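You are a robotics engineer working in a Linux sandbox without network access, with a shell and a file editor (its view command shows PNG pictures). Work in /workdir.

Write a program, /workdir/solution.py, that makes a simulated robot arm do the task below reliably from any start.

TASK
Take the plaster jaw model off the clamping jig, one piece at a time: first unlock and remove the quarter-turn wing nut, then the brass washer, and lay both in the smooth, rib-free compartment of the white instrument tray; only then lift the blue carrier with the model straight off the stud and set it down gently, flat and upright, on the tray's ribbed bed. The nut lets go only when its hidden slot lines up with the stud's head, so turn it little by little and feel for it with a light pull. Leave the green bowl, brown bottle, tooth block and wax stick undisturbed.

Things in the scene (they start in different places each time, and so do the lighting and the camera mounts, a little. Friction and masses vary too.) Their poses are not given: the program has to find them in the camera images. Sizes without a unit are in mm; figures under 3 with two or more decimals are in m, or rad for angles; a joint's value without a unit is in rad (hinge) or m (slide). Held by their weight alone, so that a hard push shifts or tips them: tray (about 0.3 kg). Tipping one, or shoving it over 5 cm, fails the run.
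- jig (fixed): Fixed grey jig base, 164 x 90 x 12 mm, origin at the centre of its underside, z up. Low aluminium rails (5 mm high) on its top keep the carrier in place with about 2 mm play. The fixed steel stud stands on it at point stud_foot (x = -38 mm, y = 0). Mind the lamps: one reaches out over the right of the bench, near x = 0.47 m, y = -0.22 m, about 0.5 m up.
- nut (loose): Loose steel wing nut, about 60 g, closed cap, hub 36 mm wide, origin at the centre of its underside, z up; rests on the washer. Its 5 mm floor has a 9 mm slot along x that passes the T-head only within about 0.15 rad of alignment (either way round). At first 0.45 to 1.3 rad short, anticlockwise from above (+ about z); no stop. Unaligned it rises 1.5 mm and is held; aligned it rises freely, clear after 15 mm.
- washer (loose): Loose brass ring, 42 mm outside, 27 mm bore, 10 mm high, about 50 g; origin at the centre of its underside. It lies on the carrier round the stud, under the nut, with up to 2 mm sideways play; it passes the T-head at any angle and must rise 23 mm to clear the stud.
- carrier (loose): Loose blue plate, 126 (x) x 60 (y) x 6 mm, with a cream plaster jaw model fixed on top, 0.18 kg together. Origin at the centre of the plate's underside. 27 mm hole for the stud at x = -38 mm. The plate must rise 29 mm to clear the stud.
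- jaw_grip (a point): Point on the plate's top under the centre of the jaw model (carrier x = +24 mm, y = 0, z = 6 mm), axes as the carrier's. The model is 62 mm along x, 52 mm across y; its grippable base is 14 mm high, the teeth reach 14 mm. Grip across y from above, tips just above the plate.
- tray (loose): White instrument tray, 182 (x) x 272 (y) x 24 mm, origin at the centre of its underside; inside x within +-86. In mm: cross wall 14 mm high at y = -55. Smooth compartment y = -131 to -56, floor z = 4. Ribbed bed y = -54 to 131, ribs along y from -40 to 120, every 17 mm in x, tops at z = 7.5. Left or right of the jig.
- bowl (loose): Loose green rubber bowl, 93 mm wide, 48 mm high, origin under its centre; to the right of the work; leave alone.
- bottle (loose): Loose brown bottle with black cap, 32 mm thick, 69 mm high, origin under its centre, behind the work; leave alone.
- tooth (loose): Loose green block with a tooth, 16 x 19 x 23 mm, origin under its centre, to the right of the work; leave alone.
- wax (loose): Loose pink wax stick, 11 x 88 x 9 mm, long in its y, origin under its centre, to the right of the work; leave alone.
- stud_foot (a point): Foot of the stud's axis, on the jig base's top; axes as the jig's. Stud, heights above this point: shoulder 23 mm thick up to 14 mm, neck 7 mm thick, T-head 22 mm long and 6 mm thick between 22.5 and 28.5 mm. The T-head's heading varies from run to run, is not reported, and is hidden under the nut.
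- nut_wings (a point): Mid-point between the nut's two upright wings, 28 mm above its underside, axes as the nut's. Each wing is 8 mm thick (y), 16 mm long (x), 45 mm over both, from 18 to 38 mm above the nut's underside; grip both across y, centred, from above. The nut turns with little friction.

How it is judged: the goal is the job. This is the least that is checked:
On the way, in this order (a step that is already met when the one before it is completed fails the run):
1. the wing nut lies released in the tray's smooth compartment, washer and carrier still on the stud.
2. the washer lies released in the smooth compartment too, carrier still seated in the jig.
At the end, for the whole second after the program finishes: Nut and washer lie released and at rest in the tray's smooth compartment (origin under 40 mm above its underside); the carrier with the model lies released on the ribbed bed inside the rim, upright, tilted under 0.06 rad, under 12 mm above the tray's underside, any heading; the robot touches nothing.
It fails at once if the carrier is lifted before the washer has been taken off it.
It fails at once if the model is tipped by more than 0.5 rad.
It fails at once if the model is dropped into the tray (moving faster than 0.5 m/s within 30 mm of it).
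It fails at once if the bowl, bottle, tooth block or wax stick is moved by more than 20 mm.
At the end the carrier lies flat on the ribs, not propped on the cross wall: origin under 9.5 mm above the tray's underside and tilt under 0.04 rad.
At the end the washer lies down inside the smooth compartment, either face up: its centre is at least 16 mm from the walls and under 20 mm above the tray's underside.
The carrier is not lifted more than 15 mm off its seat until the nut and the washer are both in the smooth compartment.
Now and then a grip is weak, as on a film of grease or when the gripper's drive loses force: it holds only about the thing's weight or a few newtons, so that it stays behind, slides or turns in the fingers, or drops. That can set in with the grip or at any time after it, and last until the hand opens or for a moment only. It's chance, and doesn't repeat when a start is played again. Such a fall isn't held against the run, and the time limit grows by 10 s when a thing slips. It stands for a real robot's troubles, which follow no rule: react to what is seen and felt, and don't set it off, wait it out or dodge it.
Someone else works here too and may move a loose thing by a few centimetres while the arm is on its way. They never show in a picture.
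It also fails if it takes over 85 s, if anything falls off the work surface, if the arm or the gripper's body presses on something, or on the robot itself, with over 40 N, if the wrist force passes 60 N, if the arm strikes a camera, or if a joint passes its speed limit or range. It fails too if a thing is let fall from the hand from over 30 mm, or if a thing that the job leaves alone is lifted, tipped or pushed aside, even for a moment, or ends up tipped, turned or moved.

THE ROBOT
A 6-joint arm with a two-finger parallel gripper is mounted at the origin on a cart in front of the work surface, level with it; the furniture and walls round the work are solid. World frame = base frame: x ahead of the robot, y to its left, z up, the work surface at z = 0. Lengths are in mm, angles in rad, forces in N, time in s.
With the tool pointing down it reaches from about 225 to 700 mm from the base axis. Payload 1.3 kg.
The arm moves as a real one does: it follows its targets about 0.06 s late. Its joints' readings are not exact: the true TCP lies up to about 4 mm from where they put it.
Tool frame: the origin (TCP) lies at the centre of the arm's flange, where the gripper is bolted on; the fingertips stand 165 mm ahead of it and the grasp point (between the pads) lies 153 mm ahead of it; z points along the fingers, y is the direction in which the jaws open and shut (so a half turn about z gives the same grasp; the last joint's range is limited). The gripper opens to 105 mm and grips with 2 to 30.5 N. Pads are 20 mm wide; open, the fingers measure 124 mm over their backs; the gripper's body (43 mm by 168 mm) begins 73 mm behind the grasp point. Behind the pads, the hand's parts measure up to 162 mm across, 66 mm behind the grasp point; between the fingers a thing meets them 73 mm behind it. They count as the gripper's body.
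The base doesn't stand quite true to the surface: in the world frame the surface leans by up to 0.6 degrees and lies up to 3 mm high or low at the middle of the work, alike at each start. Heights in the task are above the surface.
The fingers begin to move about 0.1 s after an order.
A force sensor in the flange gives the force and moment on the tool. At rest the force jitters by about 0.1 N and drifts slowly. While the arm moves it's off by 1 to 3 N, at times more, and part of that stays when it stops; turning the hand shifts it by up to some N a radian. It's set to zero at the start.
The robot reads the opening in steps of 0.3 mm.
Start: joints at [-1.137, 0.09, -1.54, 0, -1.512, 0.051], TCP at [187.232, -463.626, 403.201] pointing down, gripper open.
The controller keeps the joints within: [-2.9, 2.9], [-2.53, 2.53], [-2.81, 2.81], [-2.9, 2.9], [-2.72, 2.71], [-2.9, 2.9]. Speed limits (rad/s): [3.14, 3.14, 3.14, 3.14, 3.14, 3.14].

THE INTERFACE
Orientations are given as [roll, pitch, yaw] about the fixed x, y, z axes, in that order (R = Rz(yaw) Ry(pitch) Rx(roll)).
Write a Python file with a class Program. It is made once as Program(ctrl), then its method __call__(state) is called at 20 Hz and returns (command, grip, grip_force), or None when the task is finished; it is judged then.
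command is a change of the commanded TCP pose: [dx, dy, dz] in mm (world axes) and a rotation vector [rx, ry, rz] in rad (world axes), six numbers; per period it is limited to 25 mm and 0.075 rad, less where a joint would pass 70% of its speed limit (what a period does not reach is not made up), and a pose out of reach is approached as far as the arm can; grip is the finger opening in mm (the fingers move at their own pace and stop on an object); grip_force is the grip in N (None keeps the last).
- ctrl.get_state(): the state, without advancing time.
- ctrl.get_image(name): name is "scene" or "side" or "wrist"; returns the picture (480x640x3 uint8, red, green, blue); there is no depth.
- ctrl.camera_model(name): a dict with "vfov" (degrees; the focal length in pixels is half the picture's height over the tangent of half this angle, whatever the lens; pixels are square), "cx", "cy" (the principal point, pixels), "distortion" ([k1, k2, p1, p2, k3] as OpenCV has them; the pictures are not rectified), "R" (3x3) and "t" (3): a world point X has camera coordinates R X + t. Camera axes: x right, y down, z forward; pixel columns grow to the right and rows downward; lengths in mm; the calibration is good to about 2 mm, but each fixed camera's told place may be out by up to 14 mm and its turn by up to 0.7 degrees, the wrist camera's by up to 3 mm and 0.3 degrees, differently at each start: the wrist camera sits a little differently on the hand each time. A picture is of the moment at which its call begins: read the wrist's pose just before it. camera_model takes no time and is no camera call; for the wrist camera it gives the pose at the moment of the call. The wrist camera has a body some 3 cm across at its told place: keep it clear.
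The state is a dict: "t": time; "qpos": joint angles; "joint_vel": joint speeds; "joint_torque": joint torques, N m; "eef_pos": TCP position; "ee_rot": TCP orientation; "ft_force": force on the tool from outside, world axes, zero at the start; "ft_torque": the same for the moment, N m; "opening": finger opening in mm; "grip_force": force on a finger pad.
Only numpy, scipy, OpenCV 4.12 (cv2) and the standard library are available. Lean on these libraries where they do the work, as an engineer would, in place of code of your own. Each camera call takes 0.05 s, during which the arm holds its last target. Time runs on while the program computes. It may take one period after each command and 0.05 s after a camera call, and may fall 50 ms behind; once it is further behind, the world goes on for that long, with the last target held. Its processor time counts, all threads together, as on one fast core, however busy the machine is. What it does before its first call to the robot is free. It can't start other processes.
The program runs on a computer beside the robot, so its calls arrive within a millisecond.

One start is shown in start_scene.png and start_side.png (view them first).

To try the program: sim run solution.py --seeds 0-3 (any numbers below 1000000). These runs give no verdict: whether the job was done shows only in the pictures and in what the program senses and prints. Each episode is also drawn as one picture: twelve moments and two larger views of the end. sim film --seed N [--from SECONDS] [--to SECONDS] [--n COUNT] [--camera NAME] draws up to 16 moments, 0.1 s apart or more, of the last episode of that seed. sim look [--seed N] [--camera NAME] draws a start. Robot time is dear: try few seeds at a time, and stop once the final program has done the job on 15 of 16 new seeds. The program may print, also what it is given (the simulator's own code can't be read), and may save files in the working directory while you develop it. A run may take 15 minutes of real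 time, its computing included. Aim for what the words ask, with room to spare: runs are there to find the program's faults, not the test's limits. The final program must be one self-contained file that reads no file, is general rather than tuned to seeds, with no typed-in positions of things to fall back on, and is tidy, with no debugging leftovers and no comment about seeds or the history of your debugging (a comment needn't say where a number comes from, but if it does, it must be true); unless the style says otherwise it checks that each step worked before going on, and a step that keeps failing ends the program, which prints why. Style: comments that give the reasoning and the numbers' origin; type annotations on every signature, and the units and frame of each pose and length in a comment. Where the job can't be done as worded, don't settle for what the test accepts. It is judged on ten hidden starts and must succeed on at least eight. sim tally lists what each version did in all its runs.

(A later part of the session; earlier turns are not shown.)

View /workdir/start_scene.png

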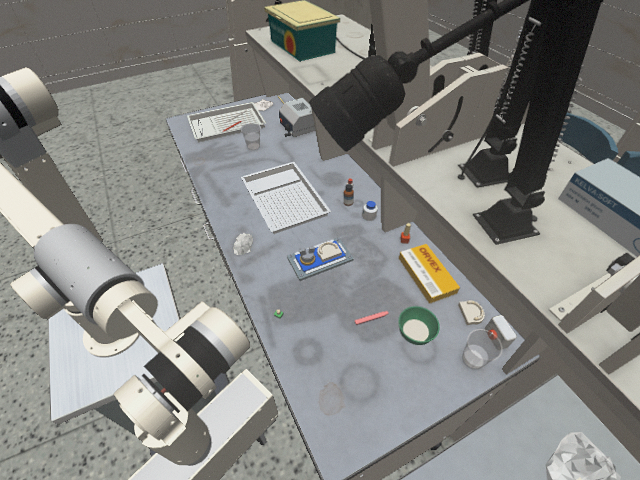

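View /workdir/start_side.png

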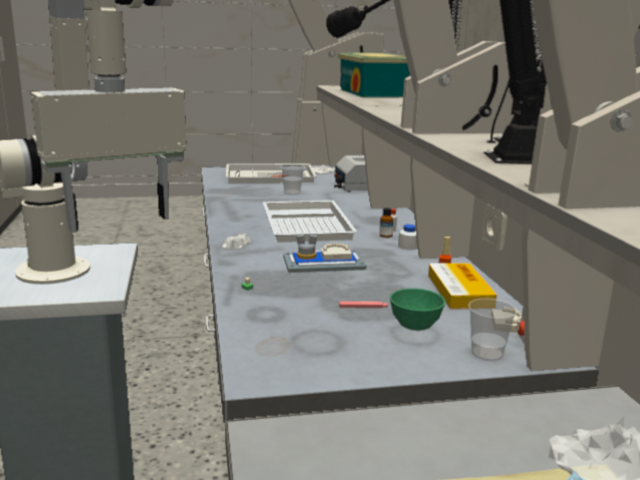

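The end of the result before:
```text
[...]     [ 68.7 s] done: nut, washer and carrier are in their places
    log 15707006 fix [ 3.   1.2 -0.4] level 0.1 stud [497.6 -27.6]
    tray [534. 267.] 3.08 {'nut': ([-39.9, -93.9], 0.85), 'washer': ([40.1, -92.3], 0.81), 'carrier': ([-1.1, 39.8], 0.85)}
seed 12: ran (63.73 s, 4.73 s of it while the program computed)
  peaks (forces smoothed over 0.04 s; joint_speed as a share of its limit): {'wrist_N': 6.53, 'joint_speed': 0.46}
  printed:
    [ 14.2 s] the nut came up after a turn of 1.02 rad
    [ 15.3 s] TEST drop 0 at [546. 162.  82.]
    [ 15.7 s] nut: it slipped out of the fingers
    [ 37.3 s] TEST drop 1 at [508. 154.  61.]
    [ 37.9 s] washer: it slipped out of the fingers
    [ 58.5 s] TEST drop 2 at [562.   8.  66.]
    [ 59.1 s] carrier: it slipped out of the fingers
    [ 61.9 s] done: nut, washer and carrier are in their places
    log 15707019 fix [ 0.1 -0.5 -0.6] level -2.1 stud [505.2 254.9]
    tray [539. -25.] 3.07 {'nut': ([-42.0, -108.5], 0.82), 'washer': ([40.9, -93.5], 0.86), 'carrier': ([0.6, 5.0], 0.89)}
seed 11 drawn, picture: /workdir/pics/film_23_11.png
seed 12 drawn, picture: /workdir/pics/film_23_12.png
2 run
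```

```bash
cd /workdir; python3 -c "
import cv2,numpy as np
cv2.imwrite('m.png',np.hstack([cv2.imread(f'pics/film_{n}.png')[675:,:600] for n in ('21_8','23_11','23_12')]))"; cat solution.py | sed -n '290,$p'; awk 'length>100{print FILENAME": "FNR}' solution.py
```

View /workdir/m.png

```text
        """Slide each guess up to `reach` mm along x and y to where the normalised correlation of
        the edges is highest.  The guesses share one position and differ in their angles."""
        middle = guesses[0].pos + [0.0, 0.0, model.plane]
        size = model.radius + (22.0 if any(g.tilt for g in guesses) else 12.0)
        half, slide = int(size / pixel) + 4, int(reach / pixel) + 1
        rgb, usable = self.flatten(middle, half + slide, pixel)
        seen = edges(model.channel(rgb), model.contrast) * usable
        found = []
        for guess in guesses:
            drawing, region = self.draw(model, guess, middle, half, pixel)
            drawn = edges(drawing, model.contrast) * region
            energy = drawn * drawn
            # The added twentieth keeps faint stains from scoring like the thing itself.
            clutter = cv2.matchTemplate(seen * seen, region, cv2.TM_CCORR) + 0.05 * energy.sum()
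            fit = cv2.matchTemplate(seen, drawn, cv2.TM_CCORR) / np.sqrt(clutter)
            _, best, _, (col, row) = cv2.minMaxLoc(fit)
            cell = np.array([col + vertex(fit[row], col), row + vertex(fit[:, col], row)])
            # The tray is larger than a close view, so it is judged by the part that is visible.
            visible = (energy * usable[row:row + len(drawn), col:col + len(drawn)]).sum()
            least = 0.35 if model is TRAY else 0.9
            score = float(best / np.sqrt(max(visible, least * energy.sum())))
            found.append(replace(guess, pos=guess.pos + np.r_[(cell - slide) * pixel, 0.0],
                                 score=score))
        return found

    def refine(self, model: Model, pose: Pose, pixel: float) -> Pose:
        """Polish position and yaw, redrawing so that the perspective fits the new place."""
        step = 1.5 * pixel / model.radius       # rad; moves the outline by 1.5 cells
        for _ in range(4):
            yaws = [0.0] if model is WASHER else [-step, 0.0, step]
            tries = self.match(model, [replace(pose, yaw=pose.yaw + y) for y in yaws],
                               6 * pixel, pixel)
            scores = np.array([t.score for t in tries])
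            best = int(scores.argmax())
            pose = replace(tries[best], yaw=tries[best].yaw + step * vertex(scores, best))
            if best == len(tries) // 2:
                break
        return pose

    def locate(self, model: Model, guesses: Sequence[Pose], reach: float,
               pixel: Optional[float] = None) -> Pose:
        """The best pose within `reach` mm of the guesses: a coarse search, then the three best
        candidates are polished on a grid of `pixel` mm."""
        pixel = pixel or model.pixel
        rough = sorted(self.match(model, guesses, reach, 2 * pixel), key=lambda p: -p.score)
        keep = [p for p in rough[:3] if p.score >= 0.8 * rough[0].score] or rough[:1]
        return max((self.refine(model, p, pixel) for p in keep), key=lambda p: p.score)


def edges(channel: Array, contrast: float) -> Array:
    """Band-pass and saturate: shading drops out and no one strong edge outvotes the rest."""
    return np.tanh((cv2.GaussianBlur(channel, (0, 0), 0.9)
                    - cv2.GaussianBlur(channel, (0, 0), 2.4)) / contrast)


def vertex(values: Array, peak: int) -> float:
    """Offset (in samples) of the top of the parabola through a peak and its neighbours."""
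    if not 0 < peak < len(values) - 1:
        return 0.0
    before, here, after = values[peak - 1:peak + 2]
    return float(0.5 * (after - before) / max(2 * here - before - after, 1e-9))


def headings(pose: Pose, span: float, step: float) -> list[Pose]:
    """`pose` with its yaw varied over +-`span` rad in steps of about `step` rad."""
    count = max(1, round(2 * span / step))
    return [replace(pose, yaw=pose.yaw + span * (2 * i + 1 - count) / count) for i in range(count)]


def triangulate(views: Sequence[View], marks: Sequence[Array],
                yaws: Optional[Sequence[float]] = None) -> Array:
    """The world point (mm) nearest to the rays from each camera through its mark (world, mm).
    Given the hand's `yaws`, the error of the camera's place on the hand is solved for as well,
    and follows as two more numbers (mm, along and to the left of the tool's x axis)."""
    rows, sides = [], []
    for i, (view, mark) in enumerate(zip(views, marks)):
        slope = (mark - view.centre)[:2] / (mark - view.centre)[2]
        row = np.c_[np.eye(2), -slope]
        rows.append(row if yaws is None else np.c_[row, -turn(yaws[i])[:2, :2]])
        sides.append(mark[:2] - slope * mark[2])
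    return np.linalg.lstsq(np.vstack(rows), np.concatenate(sides), rcond=None)[0]


# ---------------------------------------------------------------------------------------------
# The arm
# ---------------------------------------------------------------------------------------------
class Setback(Exception):
    """A step did not work; the part it concerns is looked for and tried again."""


class GiveUp(Exception):
    """The job cannot go on."""


WIDE = 105.0                # fully open, mm
GRIP_FORCE = 24.0           # N; ten times the heaviest part's weight and more
YAW_RANGE = 2.75            # rad either side of the arm's bearing; the last joint stops at 2.9
YAW_SPEED = 1.4             # rad/s; the controller clips at 1.5
BUMP_FORCE = 12.0           # N; well over the sensor's error in motion, well under the limits
TOUCH_FORCE = 3.5           # N; at a creep the vertical reading scatters by about 0.5 N


class Arm:
    """Moves the fingertips.  Positions are world x and y and the height above the surface."""

    def __init__(self, ctrl: Any) -> None:
        self.ctrl = ctrl
        self.state = ctrl.get_state()
        self.level = 0.0                # the surface's height as the joints read it, mm
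        self.camera_fix = np.zeros(3)   # added to the wrist camera's place; turns with the yaw, mm
        # Commanded fingertip position, mm.
        self.goal = np.asarray(self.state["eef_pos"]) - [0.0, 0.0, FINGER_LENGTH]
        self.yaw = float(self.state["ee_rot"][2])   # commanded, not wrapped, rad
        self.opening = WIDE             # commanded, mm
        self.holding = False
        self.weak_for = 0               # periods for which the pads have pressed too lightly
        self.start_yaw = self.yaw
        self.idle_turns: list[complex] = []     # see `tare`
        self.idle_forces: list[complex] = []
        self.offset = 0j                # sideways force offset that turns with the hand, N
        self.zero = np.zeros(3)         # remaining force offset, world, N

    def tips(self) -> Array:
        """Measured fingertip position (mm)."""
        fingers = Rotation.from_euler("xyz", self.state["ee_rot"]).apply([0, 0, FINGER_LENGTH])
        return self.state["eef_pos"] + fingers - [0.0, 0.0, self.level]

    def set_level(self, height: float) -> None:
        """Take it that the fingertips are now `height` mm above the surface."""
        error = self.tips()[2] - height
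        self.level += error
        self.goal[2] -= error

    def turned(self) -> complex:
        """How the hand's x axis has moved since the force sensor was zeroed, as x + iy."""
        return np.exp(1j * self.state["ee_rot"][2]) - np.exp(1j * self.start_yaw)

    def force(self) -> Array:
        """Force on the hand from outside (world, N), less the sensor's known offsets."""
        offset = self.offset * self.turned()
        return np.asarray(self.state["ft_force"]) - [offset.real, offset.imag, 0.0] - self.zero

    def tare(self) -> Steps[None]:
        """Zero the force while touching nothing.  Most of the sideways error is a fixed vector
        that turns with the hand, so it is fitted to all such readings."""
        readings = []
        for _ in range(3):
            yield from self.step()
            readings.append(self.state["ft_force"])
        mean = np.mean(readings, axis=0)
        self.idle_turns.append(self.turned())
        self.idle_forces.append(complex(mean[0], mean[1]))
        turns = np.array(self.idle_turns)
        self.offset = np.vdot(turns, self.idle_forces) / (np.vdot(turns, turns).real + 0.05)
        offset = self.offset * self.turned()
        self.zero = mean - [offset.real, offset.imag, 0.0]

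    def step(self, shift: Sequence[float] = (0.0, 0.0, 0.0), spin: float = 0.0) -> Steps[None]:
        """One control period: move by `shift` (world, mm) and `spin` (rad about z)."""
        self.goal = self.goal + shift
        self.yaw += spin
        yield np.r_[shift, 0.0, 0.0, spin], self.opening, GRIP_FORCE
        self.weak_for = self.weak_for + 1 if self.state["grip_force"] < GRIP_FORCE / 2 else 0
        # The thinnest thing gripped is an 8 mm wing.
        if self.holding and self.state["opening"] < 4.0:
            self.holding = False
            raise Setback("it slipped out of the fingers")

    def wait(self, seconds: float) -> Steps[None]:
        """Stand still."""
        for _ in range(round(seconds / DT)):
            yield from self.step()

    def move(self, target: Array, yaw: Optional[float] = None, speed: float = 300.0) -> Steps[None]:
        """Go straight to `target` (mm) and `yaw` (rad), at up to `speed` mm/s, with smooth ramps.
        An unexpected push sends the hand back the way it came."""
        shift = target - self.goal
        spin = 0.0 if yaw is None else yaw - self.yaw
        length = float(np.linalg.norm(shift))
        cruise = max(length / speed, abs(spin) / YAW_SPEED, DT)
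        ramp = min(0.3, max(0.1, np.sqrt(length / 1500.0), np.sqrt(abs(spin) / 8.0)))
        shares = np.convolve(np.ones(int(np.ceil(max(cruise, ramp) / DT))),
                             np.ones(round(ramp / DT)))
        # Until the first tare the offset that turns with the hand is unknown, so allow for it.
        limit = BUMP_FORCE if self.idle_turns else 2.5 * BUMP_FORCE
        trail = []
        for share in shares / shares.sum():
            yield from self.step(share * shift, share * spin)
            trail.append(share)
            # A push that the hand is moving away from is no obstacle.
            force = self.force()
            if np.linalg.norm(force) > limit and force @ shift < 0:
                for back in trail[:-6:-1]:
                    yield from self.step(-back * shift, -back * spin)
                raise Setback("the hand met something on its way")

    def settle(self) -> Steps[None]:
        """Wait until the arm has caught up with its target."""
        yield from self.wait(0.15)
        for _ in range(10):
            if np.abs(self.state["joint_vel"]).max() < 0.015:
                break
            yield from self.step()
        # The controller drops what it cannot do in a period.  Joint friction explains up to
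        # about 6 mm and fades by itself; more is such a loss, and is sent again.
        target = self.goal
        if np.linalg.norm(target - self.tips()) > 10.0:
            self.goal = self.tips()
            self.yaw += wrap(self.state["ee_rot"][2] - self.yaw)
            yield from self.move(target, speed=100.0)
            yield from self.wait(0.2)

    def steer(self, point: Array) -> Array:
        """A small level step (mm) that works off the error to `point` left by joint friction.
        Less than 0.3 mm is left alone, or the target would run away from a sticking joint."""
        error = at_height(point - self.tips(), 0.0)
        return np.sign(error) * np.clip(0.2 * (np.abs(error) - 0.3), 0.0, 0.3)

    def give(self) -> Array:
        """A small level step (mm) that yields to a sideways force of over 1.5 N."""
        side = at_height(self.force(), 0.0)
        size = float(np.linalg.norm(side))
        return side / max(size, 1e-6) * np.clip(0.03 * (size - 1.5), 0.0, 0.4)

    def lower(self, point: Array, expected: float, lowest: float,
              press: float = TOUCH_FORCE) -> Steps[Optional[float]]:
        """Go down over `point` (mm) until `press` N is felt; return the fingertips' height then
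        (mm), or None if they got to `lowest`.  It creeps from 5 mm above `expected` on."""
        while self.goal[2] > lowest:
            speed = np.clip(6.0 * (self.goal[2] - expected - 3.0), 12.0, 50.0)     # mm/s
            yield from self.step(self.steer(point) - [0.0, 0.0, speed * DT])
            if self.force()[2] > press:
                height = float(self.tips()[2])
                yield from self.step([0.0, 0.0, height - self.goal[2]])     # undo the arm's lag
                return height
        return None

    def back_off(self, point: Array, clearance: float) -> Steps[None]:
        """Rise `clearance` mm after a touch.  The joints stick when they reverse, so the target
        leads until the hand is seen to follow."""
        height = self.tips()[2] + clearance
        for _ in range(10):
            yield from self.step(self.steer(point) + [0.0, 0.0, 0.8])
            if self.tips()[2] > height - 1.5:
                break
        yield from self.step([0.0, 0.0, height - self.goal[2]])

    def fingers(self, opening: float) -> Steps[float]:
        """Move the fingers until they stop, yielding sideways; return their opening (mm)."""
        self.holding = False
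        self.opening = opening
        history = []
        for _ in range(30):
            yield from self.step(self.give())
            history.append(self.state["opening"])
            if len(history) > 5 and np.ptp(history[-3:]) < 0.4:
                break
        self.weak_for = 0
        return history[-1]

    def let_go(self, opening: float) -> Steps[None]:
        """Open to `opening` mm, taking the press off first: fingertips that open while they
        press on something drag it along."""
        self.holding = False
        for _ in range(10):
            if self.force()[2] < 1.5:
                break
            yield from self.step([0.0, 0.0, 0.4])
        yield from self.fingers(opening)

    def check_grip(self) -> None:
        """Do not pull on a part with fingers that are felt to have lost their force."""
        if self.weak_for >= 4:
            raise Setback(f"the pads press with only {self.state['grip_force']:.0f} N")

    def reachable_yaw(self, yaw: float, near: float, point: Array) -> float:
        """`yaw` plus the half turns that bring it closest to `near`, within the last joint's
        range when the hand is over `point` (rad)."""
        bearing = np.arctan2(point[1], point[0])
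        options = [wrap(yaw) + k * np.pi for k in range(-2, 3)]
        return min((y for y in options if abs(y - bearing) < YAW_RANGE),
                   key=lambda y: abs(y - near))

    def camera_offset(self, yaw: float) -> Array:
        """Level offset (world, mm) from the fingertips to the wrist camera at `yaw`."""
        camera = self.ctrl.camera_model("wrist")
        state = self.ctrl.get_state()
        offset = -np.asarray(camera["R"]).T @ camera["t"] - state["eef_pos"]
        return at_height(turn(yaw - state["ee_rot"][2]) @ offset, 0.0)
< truncated lines 290-605 >
...0]
            else:
                pose = view.locate(part, [middle], 75.0)
            if pose.score >= GOOD_SCORE[part]:
                self.poses[part] = pose
            if pose.score >= GOOD_SCORE[part] and self.in_place(part):
                placed.append(part)
            else:
                self.say(f"the {part.name} is not in its place")
        return placed

    # ---- handling -----------------------------------------------------------------------------
    def obstacle_height(self, point: Array, part: Model) -> float:
        """Height (mm) of the known things other than `part` under `point` (world, mm)."""
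        heights = [0.0]
        x, y, _ = np.abs(self.poses[TRAY].to_local(point))
        if x < 96 and y < 141:
            wall = abs(self.poses[TRAY].to_local(point)[1] + 55) < 3
            heights.append(24.0 if x > 85 or y > 130 else 14.0 if wall else TRAY_FLOOR)
        x, y, _ = np.abs(self.jig.to_local(point))
        if x < 83 and y < 46:
            heights.append(WASHER_SEAT)
        if np.linalg.norm((point - self.stud)[:2]) < 13:
            heights.append(41.0)
        for other, x, radius, height in ((NUT, 0, 24, 38), (WASHER, 0, 22, 10),
                                         (CARRIER, MODEL_X, 33, 34)):
            centre = self.poses[other].to_world(x, 0)
            if other is not part and np.linalg.norm((point - centre)[:2]) < radius:
                heights.append(centre[2] + height)
        return max(heights)

    def plan(self, part: Model, pose: Pose) -> Grasp:
        """Choose the grasp.  The fingertips stay 2 or 3 mm above what lies under them."""
        arm = self.arm
        if part is NUT and pose.tilt == 0:
            # Open by 24 mm the fingertips pass the wings and land on the 36 mm hub.
            return Grasp(pose.to_world(0, 0, HUB_HEIGHT + 3), self.unlocking_yaw(pose),
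                         8.0, 24.0, HUB_HEIGHT + 3, by_wings=True)
        tray_axes = [self.poses[TRAY].yaw, self.poses[TRAY].yaw + np.pi / 2]
        if part is CARRIER:
            # Across the model; along it only if the carrier has fallen next to a wall.
            options = [Grasp(pose.to_world(MODEL_X, y, 8.5), pose.yaw + spin, width, width + 14, 8.5)
                       for y, spin, width in ((0, 0.0, 52.0), (-4, np.pi / 2, 62.0))]
        elif part is NUT:
            # Toppled: across the hub, else from underside to wings, else along a wall.
            options = [self.round_nut(pose, yaw, shift) for shift in (0.0, -4.0, 4.0)
                       for yaw in [pose.yaw, pose.yaw + np.pi / 2] + tray_axes]
        else:
            # Square to the carrier if possible, which keeps the fingers away from the jaw model.
            yaws = [self.jig.yaw + k * np.pi / 12 for k in sorted(range(-6, 6), key=abs)]
            options = [Grasp(pose.to_world(0, 0, 2), yaw, 42.0, 54.0, 2.0)
                       for yaw in yaws + tray_axes]

        def blockage(grasp: Grasp) -> float:
            """How far (mm) the highest thing in the fingers' way stands above their tips."""
            sweep = np.linspace(grasp.width / 2 + 2, grasp.opening / 2 + 11, 4)
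            feet = [grasp.point + turn(grasp.yaw) @ [x, y, 0]
                    for x in (-11, 0, 11) for y in np.r_[sweep, -sweep]]
            return max(0.0, *(self.obstacle_height(foot, part) - grasp.point[2] for foot in feet))

        # The first of the least blocked; heights within the camera's error count as equal.
        least = min(map(blockage, options))
        grasp = next(option for option in options if blockage(option) < least + 4.0)
        if least > 6.0:
            # Closing over the tray's wall would take the tray along, so grip above it.
            if part is not NUT:
                raise GiveUp(f"there is no room for the fingers beside the {part.name}")
            grasp = replace(grasp, point=grasp.point + [0, 0, least + 2], hang=grasp.hang + least + 2)
        return replace(grasp, yaw=arm.reachable_yaw(grasp.yaw, 0.0, grasp.point))

    @staticmethod
    def round_nut(pose: Pose, yaw: float, shift: float) -> Grasp:
        """A grasp round all of a toppled nut at `yaw` (rad), `shift` mm along the pads."""
        corners = (NUT.corners @ pose.axes().T + pose.pos) @ turn(yaw)
        low, high = corners.min(axis=0), corners.max(axis=0)
        hub = pose.to_world(0, 0, 11) @ turn(yaw)
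        point = turn(yaw) @ [hub[0] + shift, (low[1] + high[1]) / 2, low[2] + 3.0]
        return Grasp(point, yaw, high[1] - low[1] - 3.0, high[1] - low[1] + 12.0, 3.0)

    def deliver(self, part: Model) -> Steps[None]:
        """Take the part from where it was just found to its place in the tray."""
        pose = self.poses[part]
        grasp = self.grasp = self.plan(part, pose)
        try:
            yield from self.grip(part, grasp)
        except Setback:
            self.astray.add(part)       # it does not lie as was thought
            raise
        if self.on_stud(part, pose):
            yield from (self.unlock() if part is NUT else self.unthread(part, pose, grasp))
        else:
            yield from self.arm.wait(0.2)
            self.arm.check_grip()
        # A little over the tallest things on the way, the jaw model (46 mm) and the nut in the
        # tray (42 mm): should the part drop, it does not fall far.
        height = max(56.0, pose.pos[2] + 20.0) + grasp.hang
        yield from self.arm.move(at_height(self.arm.goal, height), speed=100.0)
        yield from self.set_down(part, grasp, pose)

    def grip(self, part: Model, grasp: Grasp) -> Steps[None]:
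        """Come down round the part and close on it."""
        arm = self.arm
        height = grasp.point[2]
        seated = part not in self.astray
        arm.opening = grasp.opening
        if abs(grasp.yaw - arm.yaw) > 0.1 or np.linalg.norm((grasp.point - arm.goal)[:2]) > 5:
            yield from arm.move(at_height(grasp.point, arm.goal[2]), grasp.yaw)
        # Stop over the part's top (a toppled nut stands up to 45 mm) and feel the rest of the way.
        above = 48.0 if self.poses[part].tilt else 27.0
        yield from arm.move(at_height(grasp.point, height + above), grasp.yaw, speed=150.0)
        yield from arm.settle()
        yield from arm.tare()
        if grasp.by_wings:
            touch = yield from arm.lower(grasp.point, height - 1.0, height - 15.0)
            if touch is None or touch > height + 7.0:
                raise Setback("the fingertips did not land on the hub")
            if seated:
                arm.set_level(NUT_SEAT + HUB_HEIGHT)
        else:
            # Off its seat a small part's height is less sure, so go on until its support is felt.
            further = 0.0 if seated or part is CARRIER else 7.0
            touch = yield from arm.lower(grasp.point, height - 2.0, height - further)
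            if touch is not None and touch > height + 7.0:
                raise Setback("the fingertips came down on something")
        if touch is not None:
            yield from arm.back_off(grasp.point, 3.0)
        width = yield from arm.fingers(0.0)
        if abs(width - grasp.width) > (12.0 if self.poses[part].tilt else 3.5):
            raise Setback(f"the fingers closed to {width:.0f} mm, not {grasp.width:.0f} mm")
        arm.holding = True

    def unlock(self) -> Steps[None]:
        """Pull lightly, and turn anticlockwise a little whenever the stud's head holds the nut.

        The hand rises for as long as the pull is slack, so the turning stops by itself where
        the slot lets the head through."""
        arm = self.arm
        bearing = np.arctan2(arm.goal[1], arm.goal[0])
        start = held_at = arm.tips()[2]     # held_at: the height at which it last resisted
        first_yaw = low_yaw = arm.yaw       # low_yaw: the yaw at which it began to come up
        for _ in range(round(20.0 / DT)):
            arm.check_grip()
            height, pull = arm.tips()[2], -arm.force()[2]
            # Once it is plainly free it rises at 20 mm/s, and the reading is that much less sure.
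            free = height - held_at > 3.0
            held = pull > (1.4 if free else 0.65) * PULL
            if held:
                held_at = height
            if height - held_at > 16.0:     # the nut is clear after 15 mm
                self.say(f"the nut came up after a turn of {arm.yaw - first_yaw:.2f} rad")
                return
            # A locked nut rises 1.5 mm.  Well above that the head is in the slot, which leaves
            # 0.3 rad to turn at most; if the pull lasts, it is the fingers that have risen.
            if height - start < 6.0:
                low_yaw = arm.yaw
            if arm.yaw - low_yaw > 0.2:
                raise Setback("the fingers have slid up the wings")
            if arm.yaw - bearing > YAW_RANGE:
                raise Setback("the wrist can turn no further")
            rise = 1.0 if free and not held else np.clip(0.08 * (PULL - pull), -0.5, 0.3)
            yield from arm.step(arm.give() + [0.0, 0.0, rise], 0.02 if held else 0.0)
        raise Setback("the nut does not come free")

    def unthread(self, part: Model, pose: Pose, grasp: Grasp) -> Steps[None]:
        """Lift the washer or the carrier straight off the stud, its hole centred on the axis."""
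        arm = self.arm
        clear = arm.tips()[2] + (23.0 if part is WASHER else 29.0) + 3.0
        hole = pose.to_world(STUD_X if part is CARRIER else 0.0, 0.0)
        centre = grasp.point + np.clip(self.stud - hole, -2.0, 2.0)     # the play is 2 mm
        yield from arm.wait(0.15)
        aim, snags = centre, 0
        while arm.tips()[2] < clear:
            arm.check_grip()
            give = arm.give()
            aim = aim + give
            yield from arm.step(arm.steer(aim) + give + [0.0, 0.0, 1.2])    # 24 mm/s
            if -arm.force()[2] > 8.0:
                # Caught under the T-head: ease off and try 1.5 mm to one side after another.
                snags += 1
                if snags > 5:
                    raise Setback("it keeps catching on the stud")
                aim = centre + turn(snags * 0.8 * np.pi) @ [1.5, 0.0, 0.0]
                yield from arm.step([0.0, 0.0, arm.tips()[2] - arm.goal[2] - 1.0])
                for _ in range(6):
                    yield from arm.step(arm.steer(aim) - [0.0, 0.0, 0.4])

    def destination(self, part: Model, grasp: Grasp, pose: Pose) -> tuple[Array, float]:
        """Fingertip position (mm) and yaw (rad) at which the held part rests in its place."""
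        arm = self.arm
        tray = self.poses[TRAY]
        if part is CARRIER:
            # The bed takes it lengthwise or crosswise, so the hand lines up with the tray.
            spot = tray.to_world(0, BED_Y, RIB_TOP)
            yaw = arm.reachable_yaw(tray.yaw, 0.0, spot)
        else:
            # One half of the compartment each: the half the other does not lie in, or else the
            # far one, which keeps the hand turned for the washer away from the shelf.
            other = tray.to_local(self.poses[WASHER if part is NUT else NUT].pos)
            if abs(other[1] - SMOOTH_Y) < 45 and abs(other[0]) < 90:
                x = -np.sign(other[0]) * np.clip(64.0 - abs(other[0]), 40.0, 47.0)
            else:
                x = -np.sign(tray.to_local(np.zeros(3))[0]) * 42.0
            spot = tray.to_world(x, SMOOTH_Y, TRAY_FLOOR)
            # Wide-open jaws fit only along the compartment; the camera then goes over the bed.
            heading = wrap(tray.yaw + (0.0 if grasp.by_wings else np.pi / 2))
            yaw = arm.reachable_yaw(heading, 0.0 if grasp.by_wings else heading, spot)
        middle = pose.to_world(0, 0, 19.0 if pose.tilt else 0.0)
        return spot + at_height(turn(yaw - grasp.yaw) @ (grasp.point - middle), grasp.hang), yaw

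    def set_down(self, part: Model, grasp: Grasp, pose: Pose) -> Steps[None]:
        """Carry the part over its place, look where the tray is now, lower it and let go."""
        arm = self.arm
        height = arm.goal[2]
        # The part's corners in the tool frame (mm), a tenth larger, to mask it in the pictures.
        corners = 1.1 * (part.corners @ pose.axes().T + pose.pos - grasp.point)
        load = corners @ turn(grasp.yaw) * [1, -1, -1] + [0.0, 0.0, FINGER_LENGTH]
        doubted = False
        for _ in range(6):
            point, yaw = self.destination(part, grasp, pose)
            yield from arm.move(at_height(point, height), yaw, speed=CARRY_SPEED)
            yield from arm.settle()
            yield from self.track_tray(load)
            point, yaw = self.destination(part, grasp, pose)
            if np.linalg.norm((point - arm.goal)[:2]) > 15.0:
                continue        # look again from the new place
            # Stop with the part just over the rim, and feel the rest of the way.
            yield from arm.move(point + [0.0, 0.0, 24.0], yaw, speed=120.0)
            yield from arm.settle()
            yield from arm.tare()
            # The bench's lean and the joints' errors put the floor up to 7 mm high or low here.
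            # Contact before that is a wall, or else the part has slid or turned in the fingers:
            # after a fresh look that is believed, and a firmer press turns it flat again.
            touch = yield from arm.lower(point, point[2] + 1.0, point[2] - 15.0,
                                         (2.5 if doubted else 1.0) * TOUCH_FORCE)
            if touch is None:
                raise Setback("no floor was felt under it")
            if touch < point[2] + 8.0 or doubted:
                break
            doubted = True
            yield from arm.move(at_height(arm.goal, height), speed=120.0)
        else:
            raise Setback("the tray does not stay put")
        yield from arm.let_go(grasp.opening)
        self.grasp = None
        self.astray.add(part)
        self.poses[part] = replace(pose, pos=point, yaw=pose.yaw + yaw - grasp.yaw)
        yield from arm.move(at_height(arm.goal, LOOK_HEIGHT - 10), speed=200.0)

    def withdraw(self, part: Model) -> Steps[None]:
        """After a setback: put down what is still held, where it is, and lift the hand clear."""
        arm, grasp = self.arm, self.grasp
        self.grasp = None
        if grasp is not None:
            if np.linalg.norm((arm.tips() - grasp.point)[:2]) > 10.0:
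                self.astray.add(part)
                self.poses[part] = replace(self.poses[part], pos=arm.tips())
            elif grasp.by_wings:
                self.poses[part] = replace(self.poses[part], yaw=arm.yaw)
            if arm.holding:
                try:
                    yield from arm.lower(arm.tips(), grasp.point[2], -5.0)
                except Setback:
                    pass        # it has fallen out meanwhile
            yield from arm.let_go(grasp.opening)
        yield from arm.move(at_height(arm.goal, max(arm.goal[2], LOOK_HEIGHT)), speed=150.0)
solution.py: 935
solution.py: 961
```

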